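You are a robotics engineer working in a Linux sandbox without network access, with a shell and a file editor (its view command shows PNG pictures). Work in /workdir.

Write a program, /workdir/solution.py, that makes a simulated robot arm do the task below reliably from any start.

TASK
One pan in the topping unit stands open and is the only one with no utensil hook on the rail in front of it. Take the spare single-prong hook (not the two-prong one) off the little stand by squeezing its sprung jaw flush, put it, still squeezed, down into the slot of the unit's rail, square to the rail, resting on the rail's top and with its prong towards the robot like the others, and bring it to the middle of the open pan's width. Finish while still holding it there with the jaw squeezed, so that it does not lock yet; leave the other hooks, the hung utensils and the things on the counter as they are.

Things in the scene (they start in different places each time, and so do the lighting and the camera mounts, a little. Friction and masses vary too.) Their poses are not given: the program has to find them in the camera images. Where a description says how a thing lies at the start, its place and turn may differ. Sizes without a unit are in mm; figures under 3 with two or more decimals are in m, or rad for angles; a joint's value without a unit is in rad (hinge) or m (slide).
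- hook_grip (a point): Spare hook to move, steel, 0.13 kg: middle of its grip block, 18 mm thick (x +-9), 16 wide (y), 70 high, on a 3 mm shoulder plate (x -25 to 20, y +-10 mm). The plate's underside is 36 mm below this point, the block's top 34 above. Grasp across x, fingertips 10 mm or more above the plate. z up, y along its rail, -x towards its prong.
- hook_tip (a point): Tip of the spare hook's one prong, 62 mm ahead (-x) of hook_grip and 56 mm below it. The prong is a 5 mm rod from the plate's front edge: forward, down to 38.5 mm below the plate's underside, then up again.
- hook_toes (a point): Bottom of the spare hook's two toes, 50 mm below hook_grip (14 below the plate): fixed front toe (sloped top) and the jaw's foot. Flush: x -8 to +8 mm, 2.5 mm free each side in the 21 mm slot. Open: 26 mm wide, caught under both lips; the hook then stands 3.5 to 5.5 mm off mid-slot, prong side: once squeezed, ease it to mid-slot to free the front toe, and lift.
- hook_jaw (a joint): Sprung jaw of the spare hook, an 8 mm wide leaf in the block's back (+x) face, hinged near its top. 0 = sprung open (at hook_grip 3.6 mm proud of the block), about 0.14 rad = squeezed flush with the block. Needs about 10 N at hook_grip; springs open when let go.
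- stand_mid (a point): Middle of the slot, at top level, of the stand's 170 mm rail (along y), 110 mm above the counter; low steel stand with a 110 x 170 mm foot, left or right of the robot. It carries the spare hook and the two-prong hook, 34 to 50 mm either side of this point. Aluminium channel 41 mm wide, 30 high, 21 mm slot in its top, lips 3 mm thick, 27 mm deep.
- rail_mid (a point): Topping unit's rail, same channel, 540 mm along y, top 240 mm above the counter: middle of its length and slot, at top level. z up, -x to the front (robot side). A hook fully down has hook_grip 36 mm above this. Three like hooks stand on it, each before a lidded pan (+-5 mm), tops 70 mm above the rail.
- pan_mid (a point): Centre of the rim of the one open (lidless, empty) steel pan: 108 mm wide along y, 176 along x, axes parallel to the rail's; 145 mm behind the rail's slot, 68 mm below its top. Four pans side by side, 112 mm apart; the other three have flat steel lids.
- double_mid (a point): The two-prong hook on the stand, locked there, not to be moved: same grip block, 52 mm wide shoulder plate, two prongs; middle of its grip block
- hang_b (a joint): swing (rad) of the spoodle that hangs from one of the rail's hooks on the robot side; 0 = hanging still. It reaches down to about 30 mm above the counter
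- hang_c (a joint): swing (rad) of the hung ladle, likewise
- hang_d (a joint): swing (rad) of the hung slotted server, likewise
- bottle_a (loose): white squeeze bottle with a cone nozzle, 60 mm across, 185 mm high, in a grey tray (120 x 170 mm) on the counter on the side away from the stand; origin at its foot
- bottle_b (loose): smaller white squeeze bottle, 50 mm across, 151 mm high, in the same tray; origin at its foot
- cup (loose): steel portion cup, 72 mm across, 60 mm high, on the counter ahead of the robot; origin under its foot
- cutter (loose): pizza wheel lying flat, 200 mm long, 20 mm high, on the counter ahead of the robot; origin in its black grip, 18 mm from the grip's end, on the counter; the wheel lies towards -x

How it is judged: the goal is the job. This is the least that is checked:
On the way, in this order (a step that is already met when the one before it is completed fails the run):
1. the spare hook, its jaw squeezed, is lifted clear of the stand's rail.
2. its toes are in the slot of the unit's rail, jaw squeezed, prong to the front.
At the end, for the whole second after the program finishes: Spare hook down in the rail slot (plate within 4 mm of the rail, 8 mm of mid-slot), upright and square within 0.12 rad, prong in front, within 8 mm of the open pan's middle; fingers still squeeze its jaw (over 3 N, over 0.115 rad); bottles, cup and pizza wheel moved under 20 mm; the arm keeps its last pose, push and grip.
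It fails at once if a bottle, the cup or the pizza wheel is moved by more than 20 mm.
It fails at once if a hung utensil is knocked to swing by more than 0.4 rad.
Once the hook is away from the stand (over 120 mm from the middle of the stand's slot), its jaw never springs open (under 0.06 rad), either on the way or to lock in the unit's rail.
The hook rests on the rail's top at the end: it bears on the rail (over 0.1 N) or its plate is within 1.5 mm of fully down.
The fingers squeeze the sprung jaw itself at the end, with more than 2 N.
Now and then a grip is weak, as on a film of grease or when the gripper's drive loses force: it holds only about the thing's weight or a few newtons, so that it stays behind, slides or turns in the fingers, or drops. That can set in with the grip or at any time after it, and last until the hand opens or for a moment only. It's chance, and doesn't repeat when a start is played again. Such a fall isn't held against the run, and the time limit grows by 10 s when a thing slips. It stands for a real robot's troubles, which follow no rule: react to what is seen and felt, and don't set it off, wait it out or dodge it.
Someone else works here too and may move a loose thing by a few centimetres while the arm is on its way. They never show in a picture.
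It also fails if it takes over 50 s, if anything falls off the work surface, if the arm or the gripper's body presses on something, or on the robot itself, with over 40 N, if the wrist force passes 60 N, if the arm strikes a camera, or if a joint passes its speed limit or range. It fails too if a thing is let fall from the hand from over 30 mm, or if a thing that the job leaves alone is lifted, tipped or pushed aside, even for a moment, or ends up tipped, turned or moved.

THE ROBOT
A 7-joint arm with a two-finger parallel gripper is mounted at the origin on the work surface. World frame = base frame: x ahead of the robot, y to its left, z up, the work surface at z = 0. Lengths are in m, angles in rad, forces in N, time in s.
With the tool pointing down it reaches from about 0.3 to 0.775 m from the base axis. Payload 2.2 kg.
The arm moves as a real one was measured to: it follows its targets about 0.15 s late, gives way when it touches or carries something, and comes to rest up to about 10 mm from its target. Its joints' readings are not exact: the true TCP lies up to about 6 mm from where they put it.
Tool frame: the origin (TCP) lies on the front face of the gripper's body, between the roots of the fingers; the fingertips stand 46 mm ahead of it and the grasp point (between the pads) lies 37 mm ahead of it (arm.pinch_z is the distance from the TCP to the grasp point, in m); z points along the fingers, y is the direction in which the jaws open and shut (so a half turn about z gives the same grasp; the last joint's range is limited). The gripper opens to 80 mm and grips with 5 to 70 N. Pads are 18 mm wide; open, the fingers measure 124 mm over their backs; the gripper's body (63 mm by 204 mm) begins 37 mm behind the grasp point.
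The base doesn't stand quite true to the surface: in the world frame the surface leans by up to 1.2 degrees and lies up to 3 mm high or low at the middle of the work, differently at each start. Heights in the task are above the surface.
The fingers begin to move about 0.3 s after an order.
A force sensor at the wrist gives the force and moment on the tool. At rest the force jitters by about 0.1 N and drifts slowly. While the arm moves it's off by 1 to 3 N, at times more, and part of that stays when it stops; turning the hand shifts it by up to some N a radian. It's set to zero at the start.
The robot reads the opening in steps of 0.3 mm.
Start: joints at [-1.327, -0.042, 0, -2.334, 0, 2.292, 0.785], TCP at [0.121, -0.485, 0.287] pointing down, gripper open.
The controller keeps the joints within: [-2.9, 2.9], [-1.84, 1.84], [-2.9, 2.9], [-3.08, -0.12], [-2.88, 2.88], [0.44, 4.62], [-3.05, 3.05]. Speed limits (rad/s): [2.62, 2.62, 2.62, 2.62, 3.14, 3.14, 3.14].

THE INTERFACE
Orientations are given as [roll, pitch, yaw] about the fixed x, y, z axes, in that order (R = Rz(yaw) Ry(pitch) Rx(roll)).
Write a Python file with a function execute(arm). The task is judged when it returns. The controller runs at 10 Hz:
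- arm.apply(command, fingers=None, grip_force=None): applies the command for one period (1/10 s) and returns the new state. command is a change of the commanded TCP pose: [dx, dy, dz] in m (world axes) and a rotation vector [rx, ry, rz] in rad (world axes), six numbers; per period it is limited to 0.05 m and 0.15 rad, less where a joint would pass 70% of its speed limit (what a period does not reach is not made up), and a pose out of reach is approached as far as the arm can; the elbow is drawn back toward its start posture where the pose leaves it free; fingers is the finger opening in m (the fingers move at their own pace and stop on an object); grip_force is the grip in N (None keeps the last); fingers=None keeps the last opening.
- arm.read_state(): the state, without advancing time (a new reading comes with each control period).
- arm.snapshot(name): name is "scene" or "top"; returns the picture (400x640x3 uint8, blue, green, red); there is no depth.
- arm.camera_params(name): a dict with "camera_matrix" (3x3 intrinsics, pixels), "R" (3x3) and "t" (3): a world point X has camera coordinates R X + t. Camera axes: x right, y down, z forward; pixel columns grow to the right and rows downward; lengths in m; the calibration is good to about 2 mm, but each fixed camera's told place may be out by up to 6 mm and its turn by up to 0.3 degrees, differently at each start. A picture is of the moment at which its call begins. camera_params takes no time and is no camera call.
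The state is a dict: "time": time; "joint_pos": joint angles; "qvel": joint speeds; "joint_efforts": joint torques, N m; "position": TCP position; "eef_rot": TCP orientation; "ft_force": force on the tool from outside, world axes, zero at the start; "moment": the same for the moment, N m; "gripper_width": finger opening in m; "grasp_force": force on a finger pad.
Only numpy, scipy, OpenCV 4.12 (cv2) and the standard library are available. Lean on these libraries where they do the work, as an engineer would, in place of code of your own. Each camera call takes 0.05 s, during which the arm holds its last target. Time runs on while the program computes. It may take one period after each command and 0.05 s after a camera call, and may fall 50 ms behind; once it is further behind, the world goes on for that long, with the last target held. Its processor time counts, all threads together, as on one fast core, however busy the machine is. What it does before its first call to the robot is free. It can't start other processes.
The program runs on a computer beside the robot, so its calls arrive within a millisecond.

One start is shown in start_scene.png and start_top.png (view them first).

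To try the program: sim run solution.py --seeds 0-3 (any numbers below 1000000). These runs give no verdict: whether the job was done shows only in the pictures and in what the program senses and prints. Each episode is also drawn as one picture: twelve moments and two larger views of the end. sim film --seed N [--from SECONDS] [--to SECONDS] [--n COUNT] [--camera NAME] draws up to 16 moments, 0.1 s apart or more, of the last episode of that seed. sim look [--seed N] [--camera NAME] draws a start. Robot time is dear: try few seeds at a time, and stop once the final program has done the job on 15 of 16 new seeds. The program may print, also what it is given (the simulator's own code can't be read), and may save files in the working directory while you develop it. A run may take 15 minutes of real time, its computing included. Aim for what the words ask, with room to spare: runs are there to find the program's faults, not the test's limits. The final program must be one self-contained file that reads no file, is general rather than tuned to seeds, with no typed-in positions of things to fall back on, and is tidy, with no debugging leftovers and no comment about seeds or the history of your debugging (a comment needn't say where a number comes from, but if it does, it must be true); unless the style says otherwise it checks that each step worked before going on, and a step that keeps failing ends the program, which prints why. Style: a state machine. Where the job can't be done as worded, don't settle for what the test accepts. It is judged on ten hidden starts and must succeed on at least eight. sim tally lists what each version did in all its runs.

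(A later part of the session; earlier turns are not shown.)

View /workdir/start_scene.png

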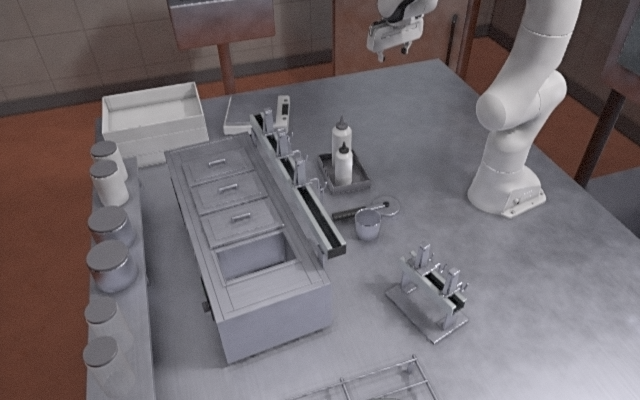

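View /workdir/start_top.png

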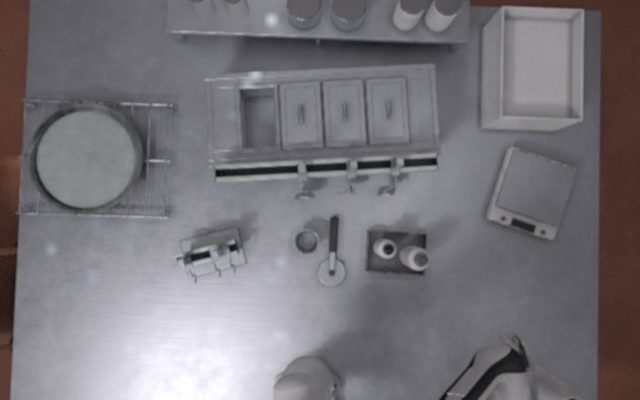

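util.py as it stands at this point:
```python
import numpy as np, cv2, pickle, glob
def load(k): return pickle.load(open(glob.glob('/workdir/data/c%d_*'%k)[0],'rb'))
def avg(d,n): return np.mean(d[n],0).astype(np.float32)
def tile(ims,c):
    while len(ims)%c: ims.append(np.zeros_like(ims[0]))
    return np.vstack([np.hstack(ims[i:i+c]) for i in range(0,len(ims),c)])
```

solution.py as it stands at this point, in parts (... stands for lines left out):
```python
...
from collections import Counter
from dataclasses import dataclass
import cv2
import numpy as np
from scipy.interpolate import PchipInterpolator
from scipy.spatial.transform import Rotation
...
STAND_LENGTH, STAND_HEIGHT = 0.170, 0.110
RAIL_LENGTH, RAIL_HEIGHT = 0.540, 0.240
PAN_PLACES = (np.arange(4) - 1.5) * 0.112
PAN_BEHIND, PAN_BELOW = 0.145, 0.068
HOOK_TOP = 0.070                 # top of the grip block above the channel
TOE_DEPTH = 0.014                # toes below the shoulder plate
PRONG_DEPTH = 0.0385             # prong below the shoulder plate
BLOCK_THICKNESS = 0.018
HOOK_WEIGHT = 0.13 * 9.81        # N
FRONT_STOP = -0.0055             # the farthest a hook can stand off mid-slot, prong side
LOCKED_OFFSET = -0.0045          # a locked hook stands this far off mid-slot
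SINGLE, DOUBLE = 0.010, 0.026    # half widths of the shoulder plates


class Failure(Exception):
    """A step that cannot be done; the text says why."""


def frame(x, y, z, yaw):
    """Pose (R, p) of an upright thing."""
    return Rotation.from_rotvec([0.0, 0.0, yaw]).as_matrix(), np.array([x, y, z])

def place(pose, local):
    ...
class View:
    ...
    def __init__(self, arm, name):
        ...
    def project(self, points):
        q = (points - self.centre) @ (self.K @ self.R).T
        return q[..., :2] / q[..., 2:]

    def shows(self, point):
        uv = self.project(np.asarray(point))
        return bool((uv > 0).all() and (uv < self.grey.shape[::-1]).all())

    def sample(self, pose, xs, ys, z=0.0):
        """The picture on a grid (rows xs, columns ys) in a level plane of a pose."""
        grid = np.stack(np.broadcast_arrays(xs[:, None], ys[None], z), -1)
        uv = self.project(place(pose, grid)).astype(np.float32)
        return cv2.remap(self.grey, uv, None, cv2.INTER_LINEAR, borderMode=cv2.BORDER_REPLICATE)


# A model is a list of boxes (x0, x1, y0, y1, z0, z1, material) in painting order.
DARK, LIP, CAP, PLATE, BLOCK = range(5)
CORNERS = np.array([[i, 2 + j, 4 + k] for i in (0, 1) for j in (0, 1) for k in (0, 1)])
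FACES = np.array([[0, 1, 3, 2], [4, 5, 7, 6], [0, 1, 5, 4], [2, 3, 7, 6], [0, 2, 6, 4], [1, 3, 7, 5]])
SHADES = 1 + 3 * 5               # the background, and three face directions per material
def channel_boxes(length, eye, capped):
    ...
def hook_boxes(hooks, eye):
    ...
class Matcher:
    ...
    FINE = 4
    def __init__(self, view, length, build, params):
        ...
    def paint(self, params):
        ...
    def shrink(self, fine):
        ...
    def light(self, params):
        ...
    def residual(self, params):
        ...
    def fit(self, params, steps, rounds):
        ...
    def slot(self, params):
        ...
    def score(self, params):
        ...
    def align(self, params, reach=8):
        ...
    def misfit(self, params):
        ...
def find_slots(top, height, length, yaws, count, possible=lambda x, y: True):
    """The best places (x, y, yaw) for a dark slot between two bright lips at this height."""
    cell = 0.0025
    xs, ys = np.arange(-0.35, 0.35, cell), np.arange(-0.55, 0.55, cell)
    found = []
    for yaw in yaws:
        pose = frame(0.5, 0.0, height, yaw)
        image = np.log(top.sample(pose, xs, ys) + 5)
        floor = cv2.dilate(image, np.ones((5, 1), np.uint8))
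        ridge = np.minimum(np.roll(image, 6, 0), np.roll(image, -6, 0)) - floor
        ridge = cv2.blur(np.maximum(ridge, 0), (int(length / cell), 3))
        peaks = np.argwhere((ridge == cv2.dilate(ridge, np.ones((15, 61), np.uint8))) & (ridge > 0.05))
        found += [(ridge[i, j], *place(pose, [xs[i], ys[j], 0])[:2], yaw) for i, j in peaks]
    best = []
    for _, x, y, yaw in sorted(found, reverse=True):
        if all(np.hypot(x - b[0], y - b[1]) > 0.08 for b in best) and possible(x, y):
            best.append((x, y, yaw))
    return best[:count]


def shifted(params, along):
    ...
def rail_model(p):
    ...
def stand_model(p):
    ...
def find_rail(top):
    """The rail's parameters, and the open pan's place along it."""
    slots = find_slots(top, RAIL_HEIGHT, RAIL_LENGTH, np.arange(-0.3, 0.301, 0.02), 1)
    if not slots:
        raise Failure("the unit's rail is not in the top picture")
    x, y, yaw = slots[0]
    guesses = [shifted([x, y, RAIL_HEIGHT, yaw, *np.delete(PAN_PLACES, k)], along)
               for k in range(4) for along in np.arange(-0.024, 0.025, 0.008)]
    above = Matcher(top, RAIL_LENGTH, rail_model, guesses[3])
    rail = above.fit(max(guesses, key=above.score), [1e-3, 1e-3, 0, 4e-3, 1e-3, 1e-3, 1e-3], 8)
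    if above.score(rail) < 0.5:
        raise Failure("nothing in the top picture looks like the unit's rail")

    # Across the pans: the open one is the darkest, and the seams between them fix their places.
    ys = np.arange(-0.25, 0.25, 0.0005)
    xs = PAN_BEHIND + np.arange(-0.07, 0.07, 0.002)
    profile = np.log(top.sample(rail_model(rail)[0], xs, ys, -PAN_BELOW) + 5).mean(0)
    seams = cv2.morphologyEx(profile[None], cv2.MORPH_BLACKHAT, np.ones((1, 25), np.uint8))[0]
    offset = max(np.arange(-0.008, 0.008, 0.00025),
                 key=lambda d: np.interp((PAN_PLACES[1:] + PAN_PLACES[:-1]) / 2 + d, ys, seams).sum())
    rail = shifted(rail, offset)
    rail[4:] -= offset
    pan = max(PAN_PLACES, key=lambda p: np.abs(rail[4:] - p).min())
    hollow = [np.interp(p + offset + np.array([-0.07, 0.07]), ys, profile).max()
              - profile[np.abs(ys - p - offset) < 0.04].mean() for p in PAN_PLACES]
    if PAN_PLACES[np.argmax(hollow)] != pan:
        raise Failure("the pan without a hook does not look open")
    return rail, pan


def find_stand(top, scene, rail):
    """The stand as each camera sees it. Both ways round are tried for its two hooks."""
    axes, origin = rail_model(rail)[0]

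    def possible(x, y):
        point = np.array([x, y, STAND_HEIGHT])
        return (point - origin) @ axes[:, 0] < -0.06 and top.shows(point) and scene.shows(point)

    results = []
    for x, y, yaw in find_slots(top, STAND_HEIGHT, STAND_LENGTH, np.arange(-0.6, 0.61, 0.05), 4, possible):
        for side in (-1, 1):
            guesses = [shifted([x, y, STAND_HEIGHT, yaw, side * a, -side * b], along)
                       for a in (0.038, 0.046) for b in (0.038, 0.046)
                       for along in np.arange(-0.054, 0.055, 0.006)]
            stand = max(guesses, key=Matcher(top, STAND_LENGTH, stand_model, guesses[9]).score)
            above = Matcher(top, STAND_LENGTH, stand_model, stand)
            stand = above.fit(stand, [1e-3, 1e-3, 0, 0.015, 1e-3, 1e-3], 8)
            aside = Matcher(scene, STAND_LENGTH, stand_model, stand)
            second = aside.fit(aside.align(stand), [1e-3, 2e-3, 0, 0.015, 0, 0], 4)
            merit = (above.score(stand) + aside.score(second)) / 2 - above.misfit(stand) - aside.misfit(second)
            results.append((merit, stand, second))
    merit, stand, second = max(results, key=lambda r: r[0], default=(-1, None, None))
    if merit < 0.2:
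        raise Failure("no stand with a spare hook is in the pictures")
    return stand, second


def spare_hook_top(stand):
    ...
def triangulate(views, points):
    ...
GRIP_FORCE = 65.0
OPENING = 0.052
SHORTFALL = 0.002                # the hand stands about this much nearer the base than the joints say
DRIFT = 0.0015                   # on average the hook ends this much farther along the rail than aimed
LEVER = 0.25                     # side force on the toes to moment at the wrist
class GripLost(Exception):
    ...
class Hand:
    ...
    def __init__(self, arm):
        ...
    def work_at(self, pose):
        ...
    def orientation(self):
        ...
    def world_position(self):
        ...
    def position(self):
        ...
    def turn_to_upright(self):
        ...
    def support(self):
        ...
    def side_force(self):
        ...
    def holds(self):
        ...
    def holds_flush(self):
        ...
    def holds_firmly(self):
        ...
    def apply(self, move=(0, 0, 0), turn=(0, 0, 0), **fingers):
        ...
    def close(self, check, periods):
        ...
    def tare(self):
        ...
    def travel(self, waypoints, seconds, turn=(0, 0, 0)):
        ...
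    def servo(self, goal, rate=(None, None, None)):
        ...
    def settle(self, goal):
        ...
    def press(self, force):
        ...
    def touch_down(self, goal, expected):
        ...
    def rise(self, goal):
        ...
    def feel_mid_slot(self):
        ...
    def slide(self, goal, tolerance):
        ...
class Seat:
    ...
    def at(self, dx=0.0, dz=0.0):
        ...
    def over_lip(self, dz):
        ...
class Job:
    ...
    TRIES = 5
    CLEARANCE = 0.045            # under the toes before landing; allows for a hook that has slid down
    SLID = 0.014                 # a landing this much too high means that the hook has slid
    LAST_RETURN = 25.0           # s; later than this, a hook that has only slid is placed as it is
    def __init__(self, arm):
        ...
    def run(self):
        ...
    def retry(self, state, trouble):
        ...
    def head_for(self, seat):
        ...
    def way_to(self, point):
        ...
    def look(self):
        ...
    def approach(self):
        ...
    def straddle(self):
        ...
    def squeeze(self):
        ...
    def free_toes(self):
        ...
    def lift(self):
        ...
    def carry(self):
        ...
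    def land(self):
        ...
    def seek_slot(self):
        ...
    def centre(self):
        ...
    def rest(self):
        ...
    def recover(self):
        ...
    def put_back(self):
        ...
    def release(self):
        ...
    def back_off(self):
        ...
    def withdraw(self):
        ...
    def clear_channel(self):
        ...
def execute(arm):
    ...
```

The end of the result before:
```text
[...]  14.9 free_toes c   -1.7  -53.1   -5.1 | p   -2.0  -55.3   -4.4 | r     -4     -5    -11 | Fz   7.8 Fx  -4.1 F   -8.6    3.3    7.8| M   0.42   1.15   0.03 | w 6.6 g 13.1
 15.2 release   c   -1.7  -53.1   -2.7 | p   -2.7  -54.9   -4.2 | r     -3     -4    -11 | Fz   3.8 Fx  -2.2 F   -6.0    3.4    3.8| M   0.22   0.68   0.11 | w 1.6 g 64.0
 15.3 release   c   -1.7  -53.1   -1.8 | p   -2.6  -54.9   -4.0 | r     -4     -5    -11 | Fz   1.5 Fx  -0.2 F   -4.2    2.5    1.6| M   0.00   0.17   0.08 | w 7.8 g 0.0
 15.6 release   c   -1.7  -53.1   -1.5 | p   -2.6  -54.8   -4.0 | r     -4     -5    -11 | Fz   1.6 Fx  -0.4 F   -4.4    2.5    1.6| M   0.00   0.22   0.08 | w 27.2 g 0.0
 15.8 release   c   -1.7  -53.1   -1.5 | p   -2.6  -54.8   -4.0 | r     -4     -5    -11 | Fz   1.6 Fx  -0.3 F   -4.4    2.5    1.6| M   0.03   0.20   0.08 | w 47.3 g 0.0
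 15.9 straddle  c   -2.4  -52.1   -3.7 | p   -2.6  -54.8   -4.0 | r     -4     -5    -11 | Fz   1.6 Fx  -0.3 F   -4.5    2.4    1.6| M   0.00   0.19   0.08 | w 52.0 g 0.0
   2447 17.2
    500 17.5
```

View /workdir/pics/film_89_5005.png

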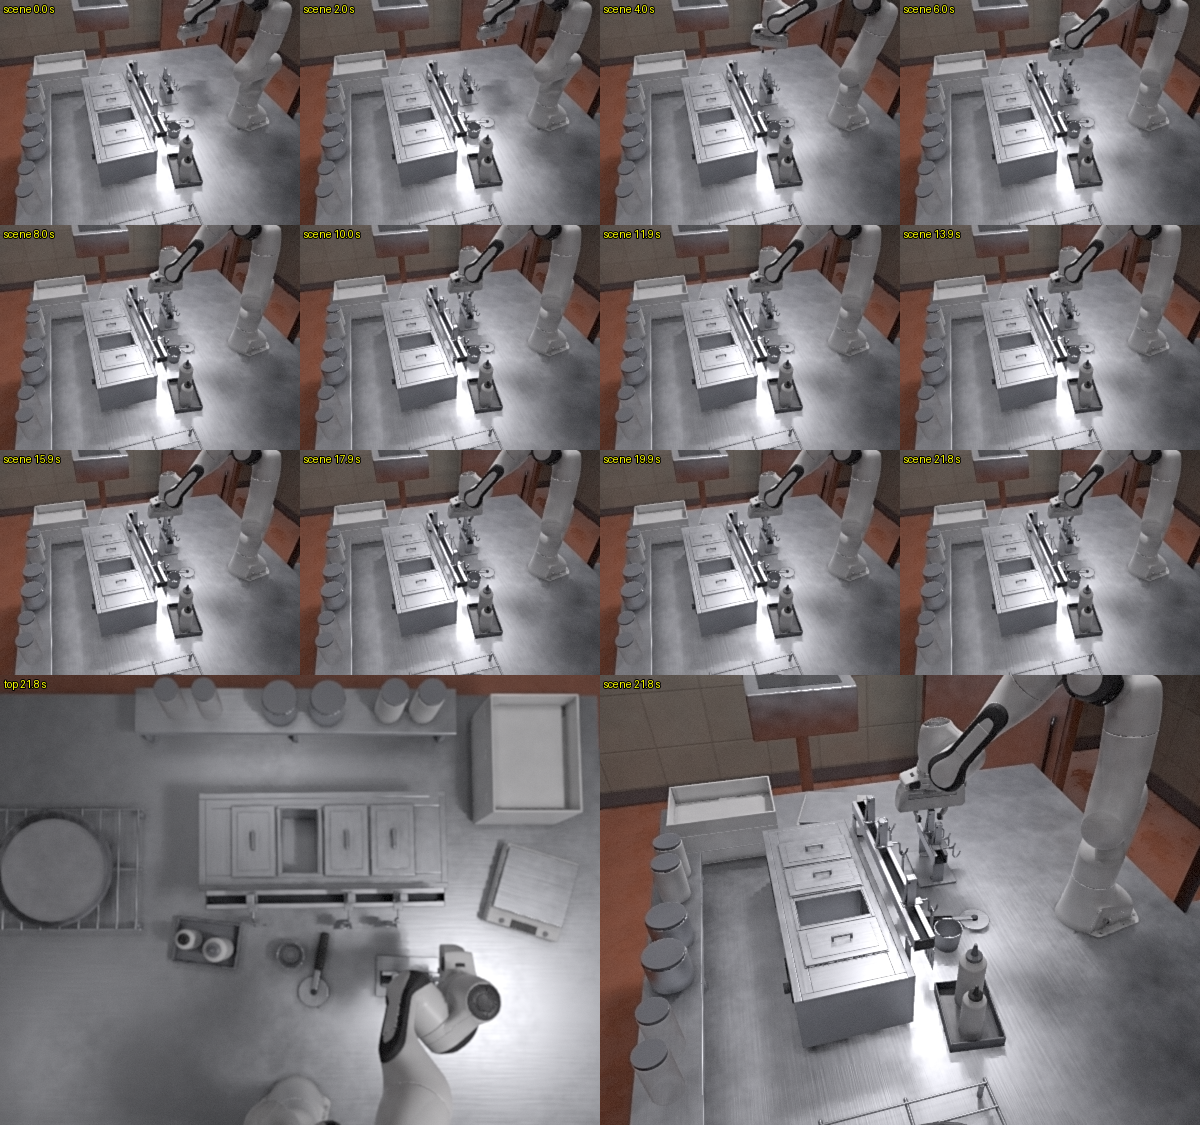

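```bash
cd /workdir; cat > ds.py <<'E'
import pickle,glob,numpy as np,cv2
from util import *
class A:
    def __init__(s,d): s.d=d; s.i=0
    def snapshot(s,n): s.i+=1; return s.d[n][s.i%2]
    def camera_params(s,n): return s.d[n+'_p']
def sets():
    out={}; seen=set()
    for k in range(28): d=load(k); out['c%d'%k]=d; seen.add(tuple(np.round(d['top_p']['t'],6)))
    for f in sorted(glob.glob('logs/*.pkl')):
        p,cp=pickle.load(open(f,'rb')); key=tuple(np.round(cp['top']['t'],6))
        if key in seen: continue
        seen.add(key); out[f[5:-4]]={**{n:[q for m,c,q in p if m==n][:2] for n in cp},**{n+'_p':cp[n] for n in cp}}
    return out
E
cat > t8.py <<'E'
from ds import *
from solution import *
import sys
D=sets(); ims=[]
def show(m,p,z):
    m.light(p); a=m.shrink(cv2.LUT(m.paint(p),m.table))
    s=220/np.percentile(m.seen,98)
    o=np.hstack([m.seen*s,a*s]); o=cv2.resize(o,None,fx=z,fy=z,interpolation=cv2.INTER_CUBIC).clip(0,255).astype(np.uint8)
    c=np.zeros((430,1000),np.uint8); o=o[:430,:1000]; c[:o.shape[0],:o.shape[1]]=o; return c
for k in sys.argv[1:]:
    a=A(D[k]); top,sc=View(a,'top'),View(a,'scene'); rail,pan=find_rail(top); st,s2=find_stand(top,sc,rail)
    print(st.round(4),s2.round(4))
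    ims+=[show(Matcher(top,STAND_LENGTH,stand_model,st),st,4.2),show(Matcher(sc,STAND_LENGTH,stand_model,s2),s2,5.5)]
cv2.imwrite('pics/a.png',tile(ims,2))
E
python3 t8.py 043_30276 044_30851
```

View /workdir/pics/a.png

```text
[ 0.3605 -0.3126  0.11   -0.1604 -0.0538  0.0394] [ 0.3658 -0.3133  0.11   -0.1414 -0.0538  0.0394]
[ 0.3316 -0.3057  0.11   -0.0313 -0.0486  0.0323] [ 0.3281 -0.3193  0.11   -0.0389 -0.0486  0.0323]
```

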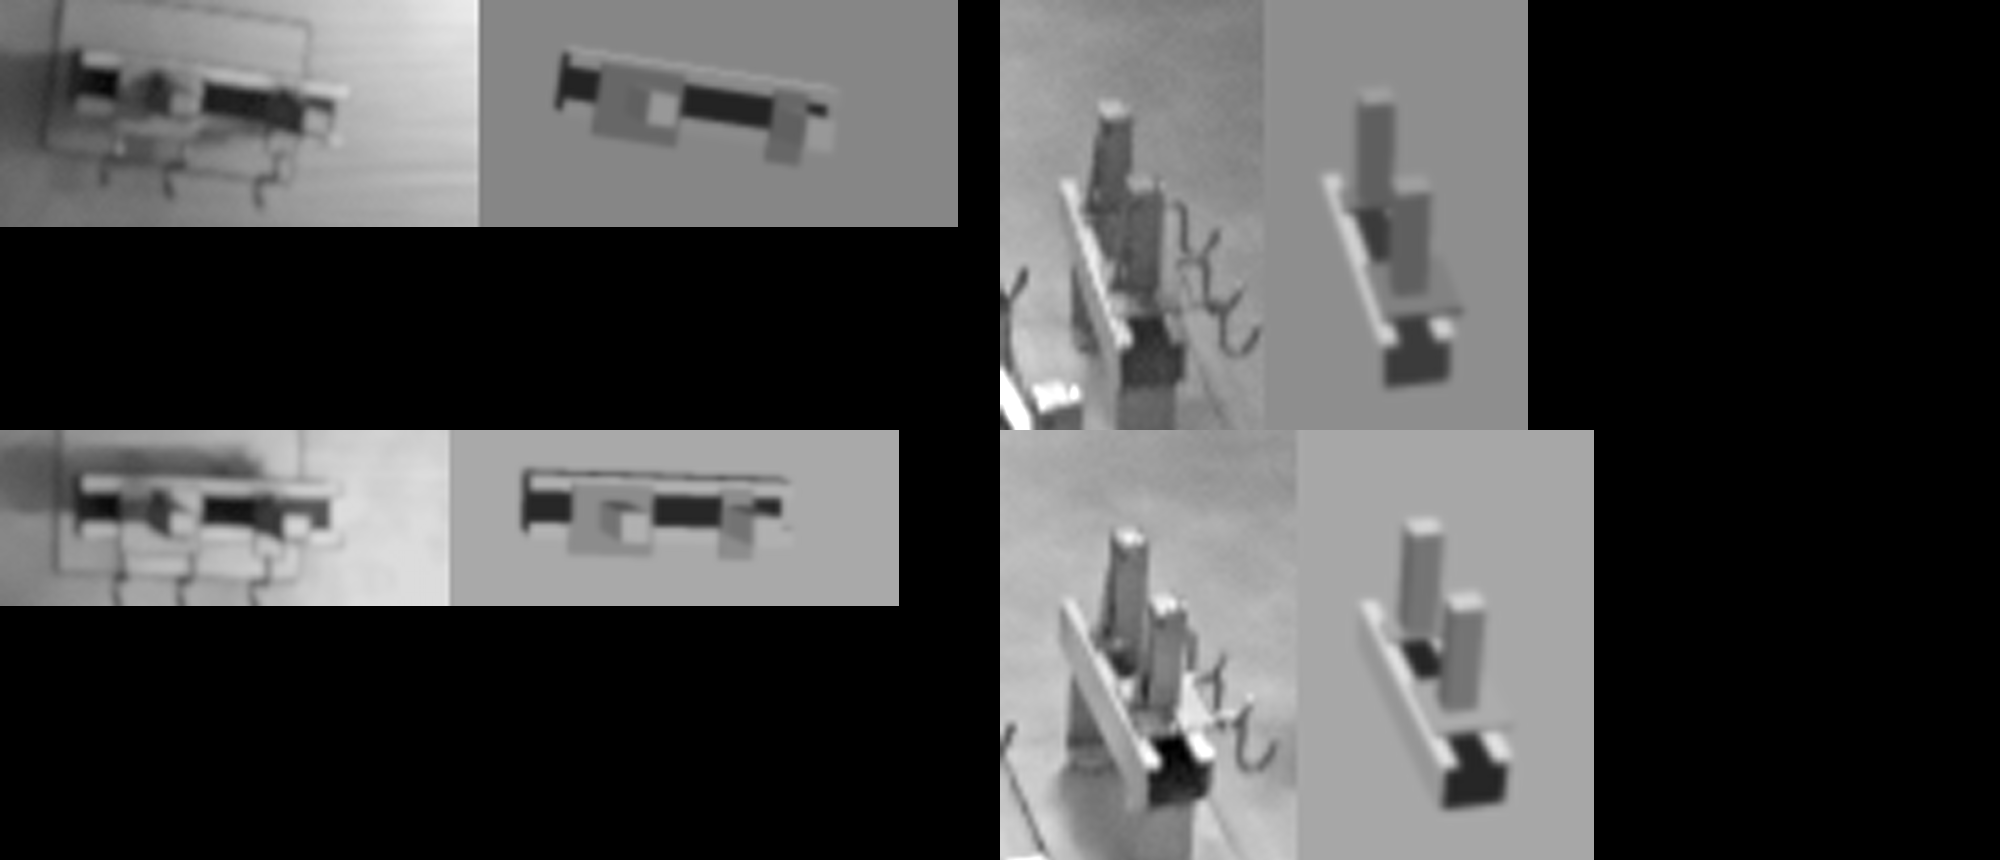

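```bash
cd /workdir; cat > t9.py <<'E'
from ds import *
import solution as S
from solution import *
import os
D=sets()
if not os.path.exists('st.pkl'):
    F={}
    for k,d in D.items():
        a=A(d); top,sc=View(a,'top'),View(a,'scene'); rail,pan=find_rail(top); F[k]=find_stand(top,sc,rail)
    pickle.dump(F,open('st.pkl','wb'))
F=pickle.load(open('st.pkl','rb'))
# mean ridge map in the hook's x-z plane, from the scene and top views, to learn the prong's path
ims=[]
xs=np.arange(-.08,.03,.0005); zs=np.arange(.02,-.055,-.0005)
for name,idx in (('scene',1),('top',0)):
    acc=0
    for k,d in D.items():
        if k[:3] in('043','044'): continue
        v=View(A(d),name); p=F[k][idx]; g=np.log(v.grey+10); r=np.abs(g-cv2.medianBlur(g,5))
        G=np.stack(np.broadcast_arrays(xs[None]+LOCKED_OFFSET,p[4],zs[:,None]),-1)
        acc=acc+np.minimum(cv2.remap(r,v.project(place(stand_model(p)[0],G)).astype(np.float32),None,1),0.2)
    im=cv2.resize((acc/acc.max()*255).astype(np.uint8),None,fx=4,fy=4)
    for x in range(-80,30,10): cv2.line(im,((x+80)*8,0),((x+80)*8,600),90)
    for z in range(20,-55,-10): cv2.line(im,(0,(20-z)*8),(900,(20-z)*8),90)
    ims.append(im)
cv2.imwrite('pics/a.png',np.hstack(ims)); print(len(D))
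E
python3 t9.py
```

View /workdir/pics/a.png

```text
38
```

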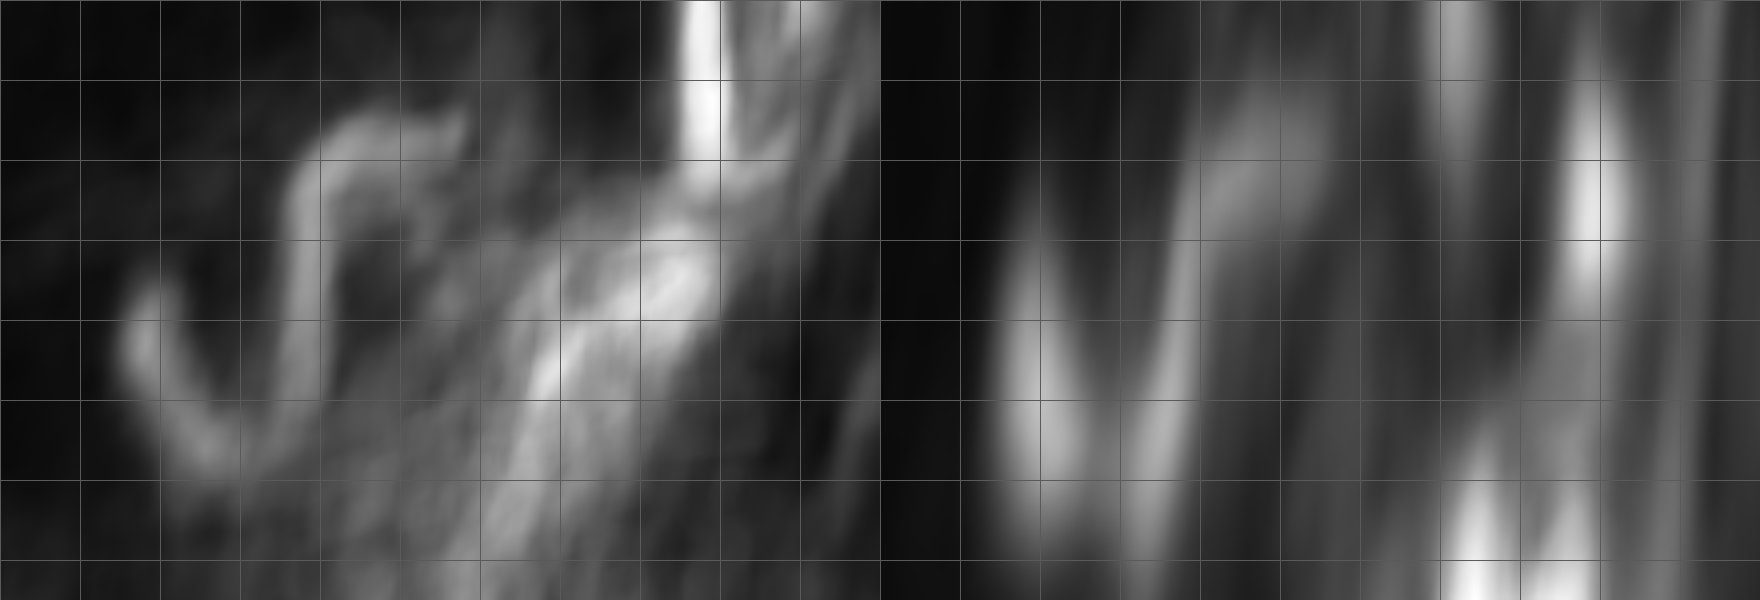

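```bash
cd /workdir; cat > t10.py <<'E'
from ds import *
from solution import *
D=sets(); F=pickle.load(open('st.pkl','rb'))
PR=np.array([(-27,1.5),(-32,1.5),(-37,1.5),(-42,-4),(-42,-13),(-42,-22),(-43,-30),(-47,-36),(-51,-36),(-55,-35),(-58,-31),(-60,-27),(-62,-22)])*1e-3
dy=np.arange(-.02,.0201,.001)
def prong(v,p,side):
    g=np.log(v.grey+10); pose=stand_model(p)[0]
    def at(ox,oy,oz=0):
        G=np.stack(np.broadcast_arrays(PR[None,:,0]+LOCKED_OFFSET+ox,p[4]+dy[:,None]+oy,PR[None,:,1]),-1)
        return cv2.remap(g,v.project(place(pose,G)).astype(np.float32),None,cv2.INTER_CUBIC)
    c,a,b=at(0,0),at(0,side),at(0,-side)
    return (np.maximum(np.minimum(a,b)-c,0)+np.maximum(c-np.maximum(a,b),0)).clip(0,.3).mean(1)
def relit(v,p):
    m=Matcher(v,STAND_LENGTH,stand_model,p); o=[]
    for d in dy: q=p.copy(); q[4]+=d; o.append(m.misfit(q))
    o=np.array(o); return 1-o/o.max()
ims=[];T=[]
for k,d in D.items():
    top,sc=View(A(d),'top'),View(A(d),'scene'); st,s2=F[k]
    C=[prong(top,st,.006)*6,prong(sc,s2,.010)*6,relit(top,st)*2,relit(sc,s2)*3]
    im=np.full((170,330,3),255,np.uint8); cv2.line(im,(160,0),(160,170),(150,150,150)); cv2.putText(im,k,(3,14),0,.5,(0,0,0)); im[:,-1]=0; im[-1]=0
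    for c,col in zip(C,[(0,0,255),(0,160,0),(255,0,0),(0,0,0)]): cv2.polylines(im,[np.stack([160+dy*8000,165-c*140],1).astype(np.int32)],False,col)
    ims.append(im); T.append([dy[c.argmax()]*1e3 for c in C]+[dy[sum(C).argmax()]*1e3]); print(k,np.round(T[-1]),round(st[4]*1e3,1))
print(np.median(T,0))
cv2.imwrite('pics/a.png',tile(ims,6))
E
python3 t10.py
```

View /workdir/pics/a.png

```text
c0 [0. 0. 0. 3. 0.] -45.4
c1 [0. 0. 0. 0. 0.] -45.0
c2 [ 0. 11.  0.  6.  1.] -43.9
c3 [ 1. -2.  0.  0.  0.] -42.7
c4 [ 1. 18.  0.  0.  1.] -43.8
c5 [1. 2. 0. 5. 2.] -38.5
c6 [ 0.  8.  0. -2. -1.] -34.9
c7 [2. 4. 0. 1. 1.] -37.2
c8 [  1. -15.   0.   0.   1.] -51.0
c9 [  0. -20.   0.   1.   0.] -36.5
c10 [ 0. -2.  1.  0.  0.] -46.6
c11 [ 0. -1.  0. -1.  0.] 33.6
c12 [ 1. -2.  0.  0.  0.] -40.1
c13 [-1.  0.  1.  0. -1.] -39.9
c14 [ 0. -1.  0. -1. -1.] 45.8
c15 [1. 3. 0. 2. 2.] -40.1
c16 [ 1. -1.  0.  2.  1.] 32.6
c17 [0. 1. 1. 0. 0.] 42.1
c18 [ 0. 10.  0. 19.  1.] -45.2
c19 [1. 0. 0. 0. 0.] -40.6
c20 [-1. -2.  0. -3. -2.] -45.6
c21 [-2. -2.  0.  0. -2.] 39.4
c22 [-3.  0.  0.  0. -1.] 42.9
c23 [-2.  0.  0.  2. -1.] 34.9
c24 [ 0.  0.  0. -1.  0.] 49.6
c25 [-1.  1. -1. -2. -1.] 35.7
c26 [ 0. -2.  0. -1. -1.] -36.1
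c27 [ 1.  0.  0. -1.  0.] 44.5
032_8079 [0. 1. 0. 1. 0.] 44.4
033_8078 [-2. -1.  0. -2. -1.] -46.0
034_8083 [1. 0. 0. 0. 0.] 47.8
035_8076 [-1.  0.  0.  0. -1.] 52.1
036_9193 [2. 6. 0. 0. 2.] -40.8
037_9218 [0. 0. 0. 1. 0.] 43.2
038_9457 [0. 6. 0. 1. 1.] 45.5
039_9839 [ 0. -1.  0. -1. -1.] 46.0
043_30276 [16. 13.  6. 17. 15.] -53.8
044_30851 [13. 11. -5. 10. 12.] -48.6
[1.73472348e-14 1.73472348e-14 1.73472348e-14 1.73472348e-14
 1.73472348e-14]
```

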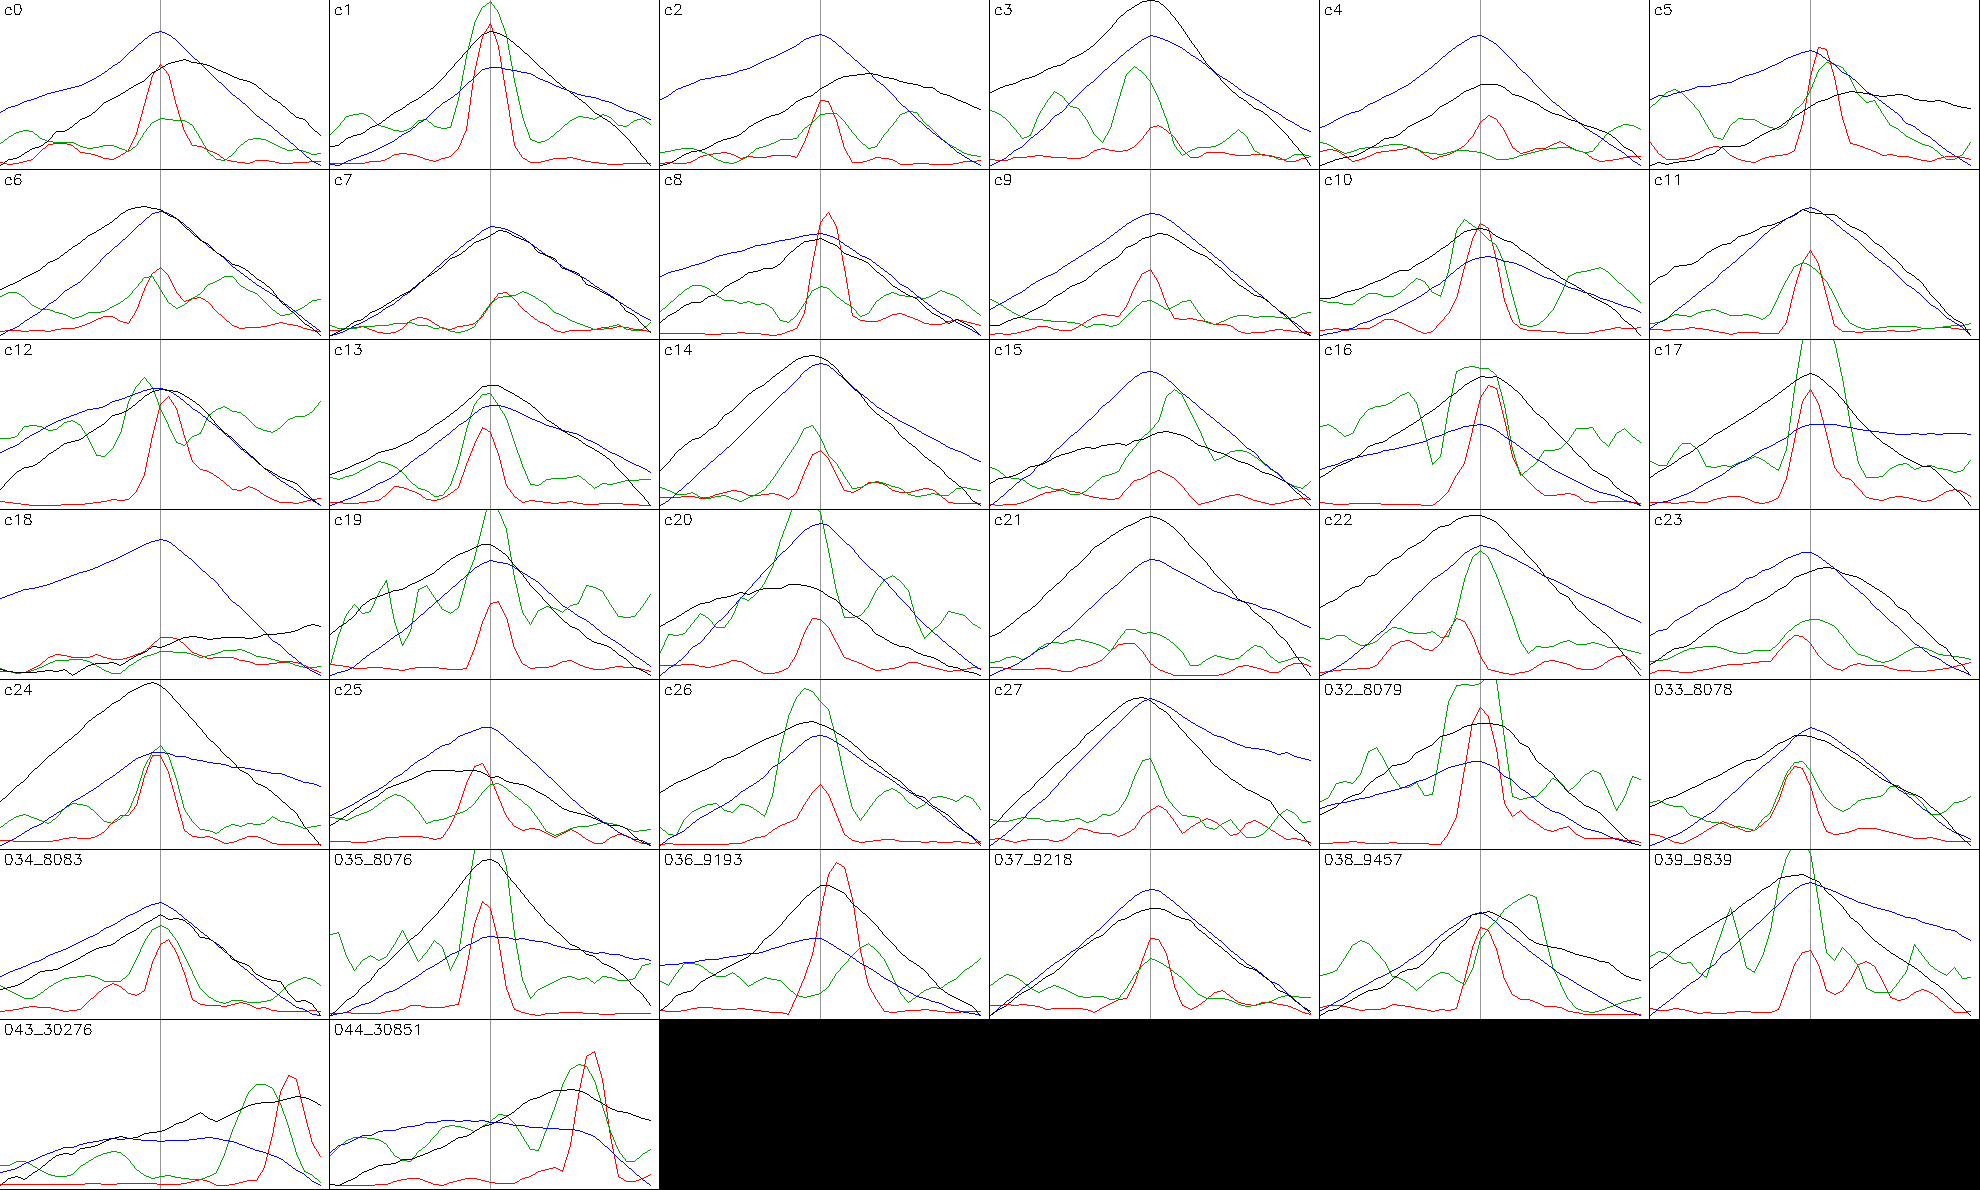

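```bash
cd /workdir; python3 - <<'E'
s=open('solution.py').read()
def R(a,b):
    global s
    assert s.count(a)==1,a
    s=s.replace(a,b)
R('''half widths of the shoulder plates
''','''half widths of the shoulder plates
PRONG = 1e-3 * np.array([        # points along the prong, from the middle of the plate's underside
    [-27, -32, -37, -42, -42, -42, -43, -47, -51, -55, -58, -60, -62], [0] * 13,
    [1.5, 1.5, 1.5, -4, -13, -22, -30, -36, -36, -35, -31, -27, -20]]).T
''')
R('''    def sample(self, pose, xs, ys, z=0.0):
        """The picture on a grid (rows xs, columns ys) in a level plane of a pose."""
        grid = np.stack(np.broadcast_arrays(xs[:, None], ys[None], z), -1)
        uv = self.project(place(pose, grid)).astype(np.float32)
        return cv2.remap(self.grey, uv, None, cv2.INTER_LINEAR, borderMode=cv2.BORDER_REPLICATE)
''','''    def log_grey(self, pose, points):
        """Log brightness at a 2-D array of points given in a pose."""
        uv = self.project(place(pose, points)).astype(np.float32)
        return np.log(cv2.remap(self.grey, uv, None, cv2.INTER_LINEAR, borderMode=cv2.BORDER_REPLICATE) + 5)

    def sample(self, pose, xs, ys, z=0.0):
        """Log brightness on a grid (rows xs, columns ys) in a level plane of a pose."""
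        return self.log_grey(pose, np.stack(np.broadcast_arrays(xs[:, None], ys[None], z), -1))
''')
R("np.log(top.sample(pose, xs, ys) + 5)","top.sample(pose, xs, ys)")
R("np.log(top.sample(rail_model(rail)[0], xs, ys, -PAN_BELOW) + 5)","top.sample(rail_model(rail)[0], xs, ys, -PAN_BELOW)")
R('''def find_stand(top''','''def prong_evidence(top, stand, ys):
    """For each place along the stand, how clearly a thin dark or bright line runs where a prong would."""
    pose = stand_model(stand)[0]
    points = PRONG + [LOCKED_OFFSET, 0, 0] + ys[:, None, None] * [0, 1, 0]
    left, mid, right = (top.log_grey(pose, points + [0, dy, 0]) for dy in (0.006, 0.0, -0.006))
    line = np.maximum(np.minimum(left, right) - mid, mid - np.maximum(left, right))
    return np.clip(line, 0, 0.3).mean(1)


def place_spare_hook(top, scene, stand, second):
    """The spare hook's place along the stand, by its prong and by its block in both views.

    Light that makes the block as dark as the slot shows the prong best.
    """
    ys = np.sign(stand[4]) * np.arange(0.027, 0.0571, 0.001)
    evidence = 7 * prong_evidence(top, stand, ys)
    for view, params in ((top, stand), (scene, second)):
        matcher = Matcher(view, STAND_LENGTH, stand_model, params)
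        misfit = np.array([matcher.misfit(np.r_[params[:4], y, params[5]]) for y in ys])
        evidence -= 2 * misfit / misfit.max()
    return ys[np.argmax(evidence)]


def find_stand(top''')
R('''            results.append((merit, stand, second))
''','''            results.append((merit, stand, second))
    global DBG; DBG=results
''')
R('''in the pictures")
    return stand, second''','''in the pictures")
    stand[4] = second[4] = place_spare_hook(top, scene, stand, second)
    return stand, Matcher(scene, STAND_LENGTH, stand_model, second).fit(second, [1e-3, 2e-3, 0, 0.015, 0, 0], 4)''')
open('soltest.py','w').write(s)
open('solution.py','w').write(s.replace("    global DBG; DBG=results\n",""))
E
cat > t11.py <<'E'
from ds import *
import soltest as S,time
from soltest import *
D=sets(); F=pickle.load(open('st.pkl','rb'))
for k,d in D.items():
    t=time.time();a=A(d); top,sc=View(a,'top'),View(a,'scene'); rail,pan=find_rail(top); st,s2=find_stand(top,sc,rail);t=time.time()-t
    ms=sorted([(r[0],np.linalg.norm(spare_hook_top(r[1])-spare_hook_top(st))) for r in S.DBG],reverse=True)
    ys=np.arange(-.08,.08,.001); e=prong_evidence(top,st,ys); near=lambda y:e[np.abs(ys-y)<.004].max()*100
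    print(k,'%.1fs y %.1f moved %.1f merit %.2f other %.2f | prong single %.1f double-mid %.1f double-sides %.1f %.1f'%(t,st[4]*1e3,(st[4]-F[k][0][4])*1e3 if k in F else 0,ms[0][0],max([m for m,x in ms if x>.025]+[-1]),near(st[4]),near(st[5]),near(st[5]-.02),near(st[5]+.02)))
E
python3 t11.py
```

```text
c0 1.6s y -45.0 moved 0.4 merit 0.67 other 0.39 | prong single 10.4 double-mid 0.6 double-sides 9.8 9.2
c1 1.6s y -45.0 moved -0.0 merit 0.56 other 0.15 | prong single 14.9 double-mid 0.8 double-sides 12.1 11.3
c2 1.7s y -43.0 moved 0.9 merit 0.62 other 0.36 | prong single 7.1 double-mid 0.4 double-sides 13.0 8.7
c3 1.9s y -42.0 moved 0.7 merit 0.63 other 0.26 | prong single 4.2 double-mid 1.2 double-sides 6.1 5.5
c4 1.6s y -43.0 moved 0.8 merit 0.68 other 0.32 | prong single 5.1 double-mid 0.8 double-sides 5.6 7.3
c5 1.7s y -37.0 moved 1.5 merit 0.49 other 0.18 | prong single 12.7 double-mid 0.5 double-sides 12.9 9.6
c6 1.8s y -35.0 moved -0.1 merit 0.66 other 0.26 | prong single 7.4 double-mid 1.0 double-sides 4.4 4.0
c7 1.7s y -36.0 moved 1.2 merit 0.58 other 0.24 | prong single 4.9 double-mid 0.6 double-sides 7.4 9.4
c8 1.7s y -50.0 moved 1.0 merit 0.59 other 0.29 | prong single 13.0 double-mid 0.5 double-sides 11.8 2.3
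c9 1.8s y -37.0 moved -0.5 merit 0.71 other 0.38 | prong single 7.0 double-mid 0.7 double-sides 6.4 7.1
c10 1.7s y -46.0 moved 0.6 merit 0.53 other 0.11 | prong single 11.6 double-mid 1.3 double-sides 10.0 9.7
c11 1.5s y 34.0 moved 0.4 merit 0.65 other 0.41 | prong single 8.8 double-mid 0.9 double-sides 11.0 11.4
c12 1.7s y -39.0 moved 1.1 merit 0.61 other 0.40 | prong single 12.0 double-mid 0.4 double-sides 8.8 10.6
c13 1.6s y -40.0 moved -0.1 merit 0.56 other 0.20 | prong single 7.7 double-mid 0.3 double-sides 8.2 10.5
c14 1.7s y 45.0 moved -0.8 merit 0.62 other 0.18 | prong single 5.6 double-mid 0.7 double-sides 5.5 4.0
c15 1.6s y -39.0 moved 1.1 merit 0.63 other 0.23 | prong single 3.6 double-mid 0.9 double-sides 5.2 1.6
c16 1.7s y 34.0 moved 1.4 merit 0.43 other 0.24 | prong single 12.4 double-mid 0.3 double-sides 12.2 12.8
c17 1.7s y 42.0 moved -0.1 merit 0.35 other 0.02 | prong single 12.6 double-mid 0.5 double-sides 12.7 11.5
c18 1.6s y -44.0 moved 1.2 merit 0.66 other 0.44 | prong single 4.5 double-mid 1.4 double-sides 5.2 4.8
c19 1.8s y -40.0 moved 0.6 merit 0.53 other 0.21 | prong single 8.2 double-mid 0.8 double-sides 10.8 8.6
c20 1.8s y -46.0 moved -0.4 merit 0.39 other 0.23 | prong single 6.0 double-mid 0.9 double-sides 3.4 3.8
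c21 1.7s y 38.0 moved -1.4 merit 0.64 other 0.20 | prong single 3.7 double-mid 0.5 double-sides 4.4 1.8
c22 1.8s y 41.0 moved -1.9 merit 0.59 other 0.13 | prong single 5.4 double-mid 0.4 double-sides 3.6 4.6
c23 1.5s y 34.0 moved -0.9 merit 0.60 other 0.35 | prong single 4.6 double-mid 1.5 double-sides 2.9 6.9
c24 1.7s y 49.0 moved -0.6 merit 0.59 other 0.25 | prong single 10.3 double-mid 0.6 double-sides 7.1 9.1
c25 1.6s y 35.0 moved -0.7 merit 0.61 other -0.26 | prong single 8.8 double-mid 0.4 double-sides 7.8 3.9
c26 1.7s y -36.0 moved 0.1 merit 0.59 other 0.18 | prong single 6.4 double-mid 0.7 double-sides 6.1 5.2
c27 1.7s y 45.0 moved 0.5 merit 0.68 other 0.31 | prong single 3.9 double-mid 0.6 double-sides 1.2 4.1
032_8079 1.7s y 45.0 moved 0.6 merit 0.47 other 0.22 | prong single 14.8 double-mid 0.9 double-sides 10.9 10.3
033_8078 1.8s y -47.0 moved -1.0 merit 0.62 other 0.30 | prong single 8.2 double-mid 1.3 double-sides 4.7 2.0
034_8083 1.6s y 48.0 moved 0.2 merit 0.53 other 0.33 | prong single 8.1 double-mid 1.0 double-sides 12.0 5.3
035_8076 1.8s y 51.0 moved -1.1 merit 0.52 other 0.10 | prong single 11.5 double-mid 0.3 double-sides 11.8 12.3
036_9193 1.8s y -39.0 moved 1.8 merit 0.37 other 0.28 | prong single 15.7 double-mid 0.9 double-sides 18.8 21.2
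037_9218 1.6s y 44.0 moved 0.8 merit 0.66 other 0.35 | prong single 8.4 double-mid 1.3 double-sides 2.1 8.5
038_9457 1.5s y 46.0 moved 0.5 merit 0.51 other 0.28 | prong single 9.4 double-mid 0.5 double-sides 11.1 11.8
039_9839 1.6s y 46.0 moved -0.0 merit 0.65 other 0.28 | prong single 6.8 double-mid 1.0 double-sides 7.2 1.4
043_30276 1.7s y -38.0 moved 15.8 merit 0.38 other 0.34 | prong single 11.9 double-mid 1.2 double-sides 10.6 9.6
044_30851 1.4s y -36.0 moved 12.6 merit 0.47 other 0.39 | prong single 14.1 double-mid 0.3 double-sides 15.4 14.5
```

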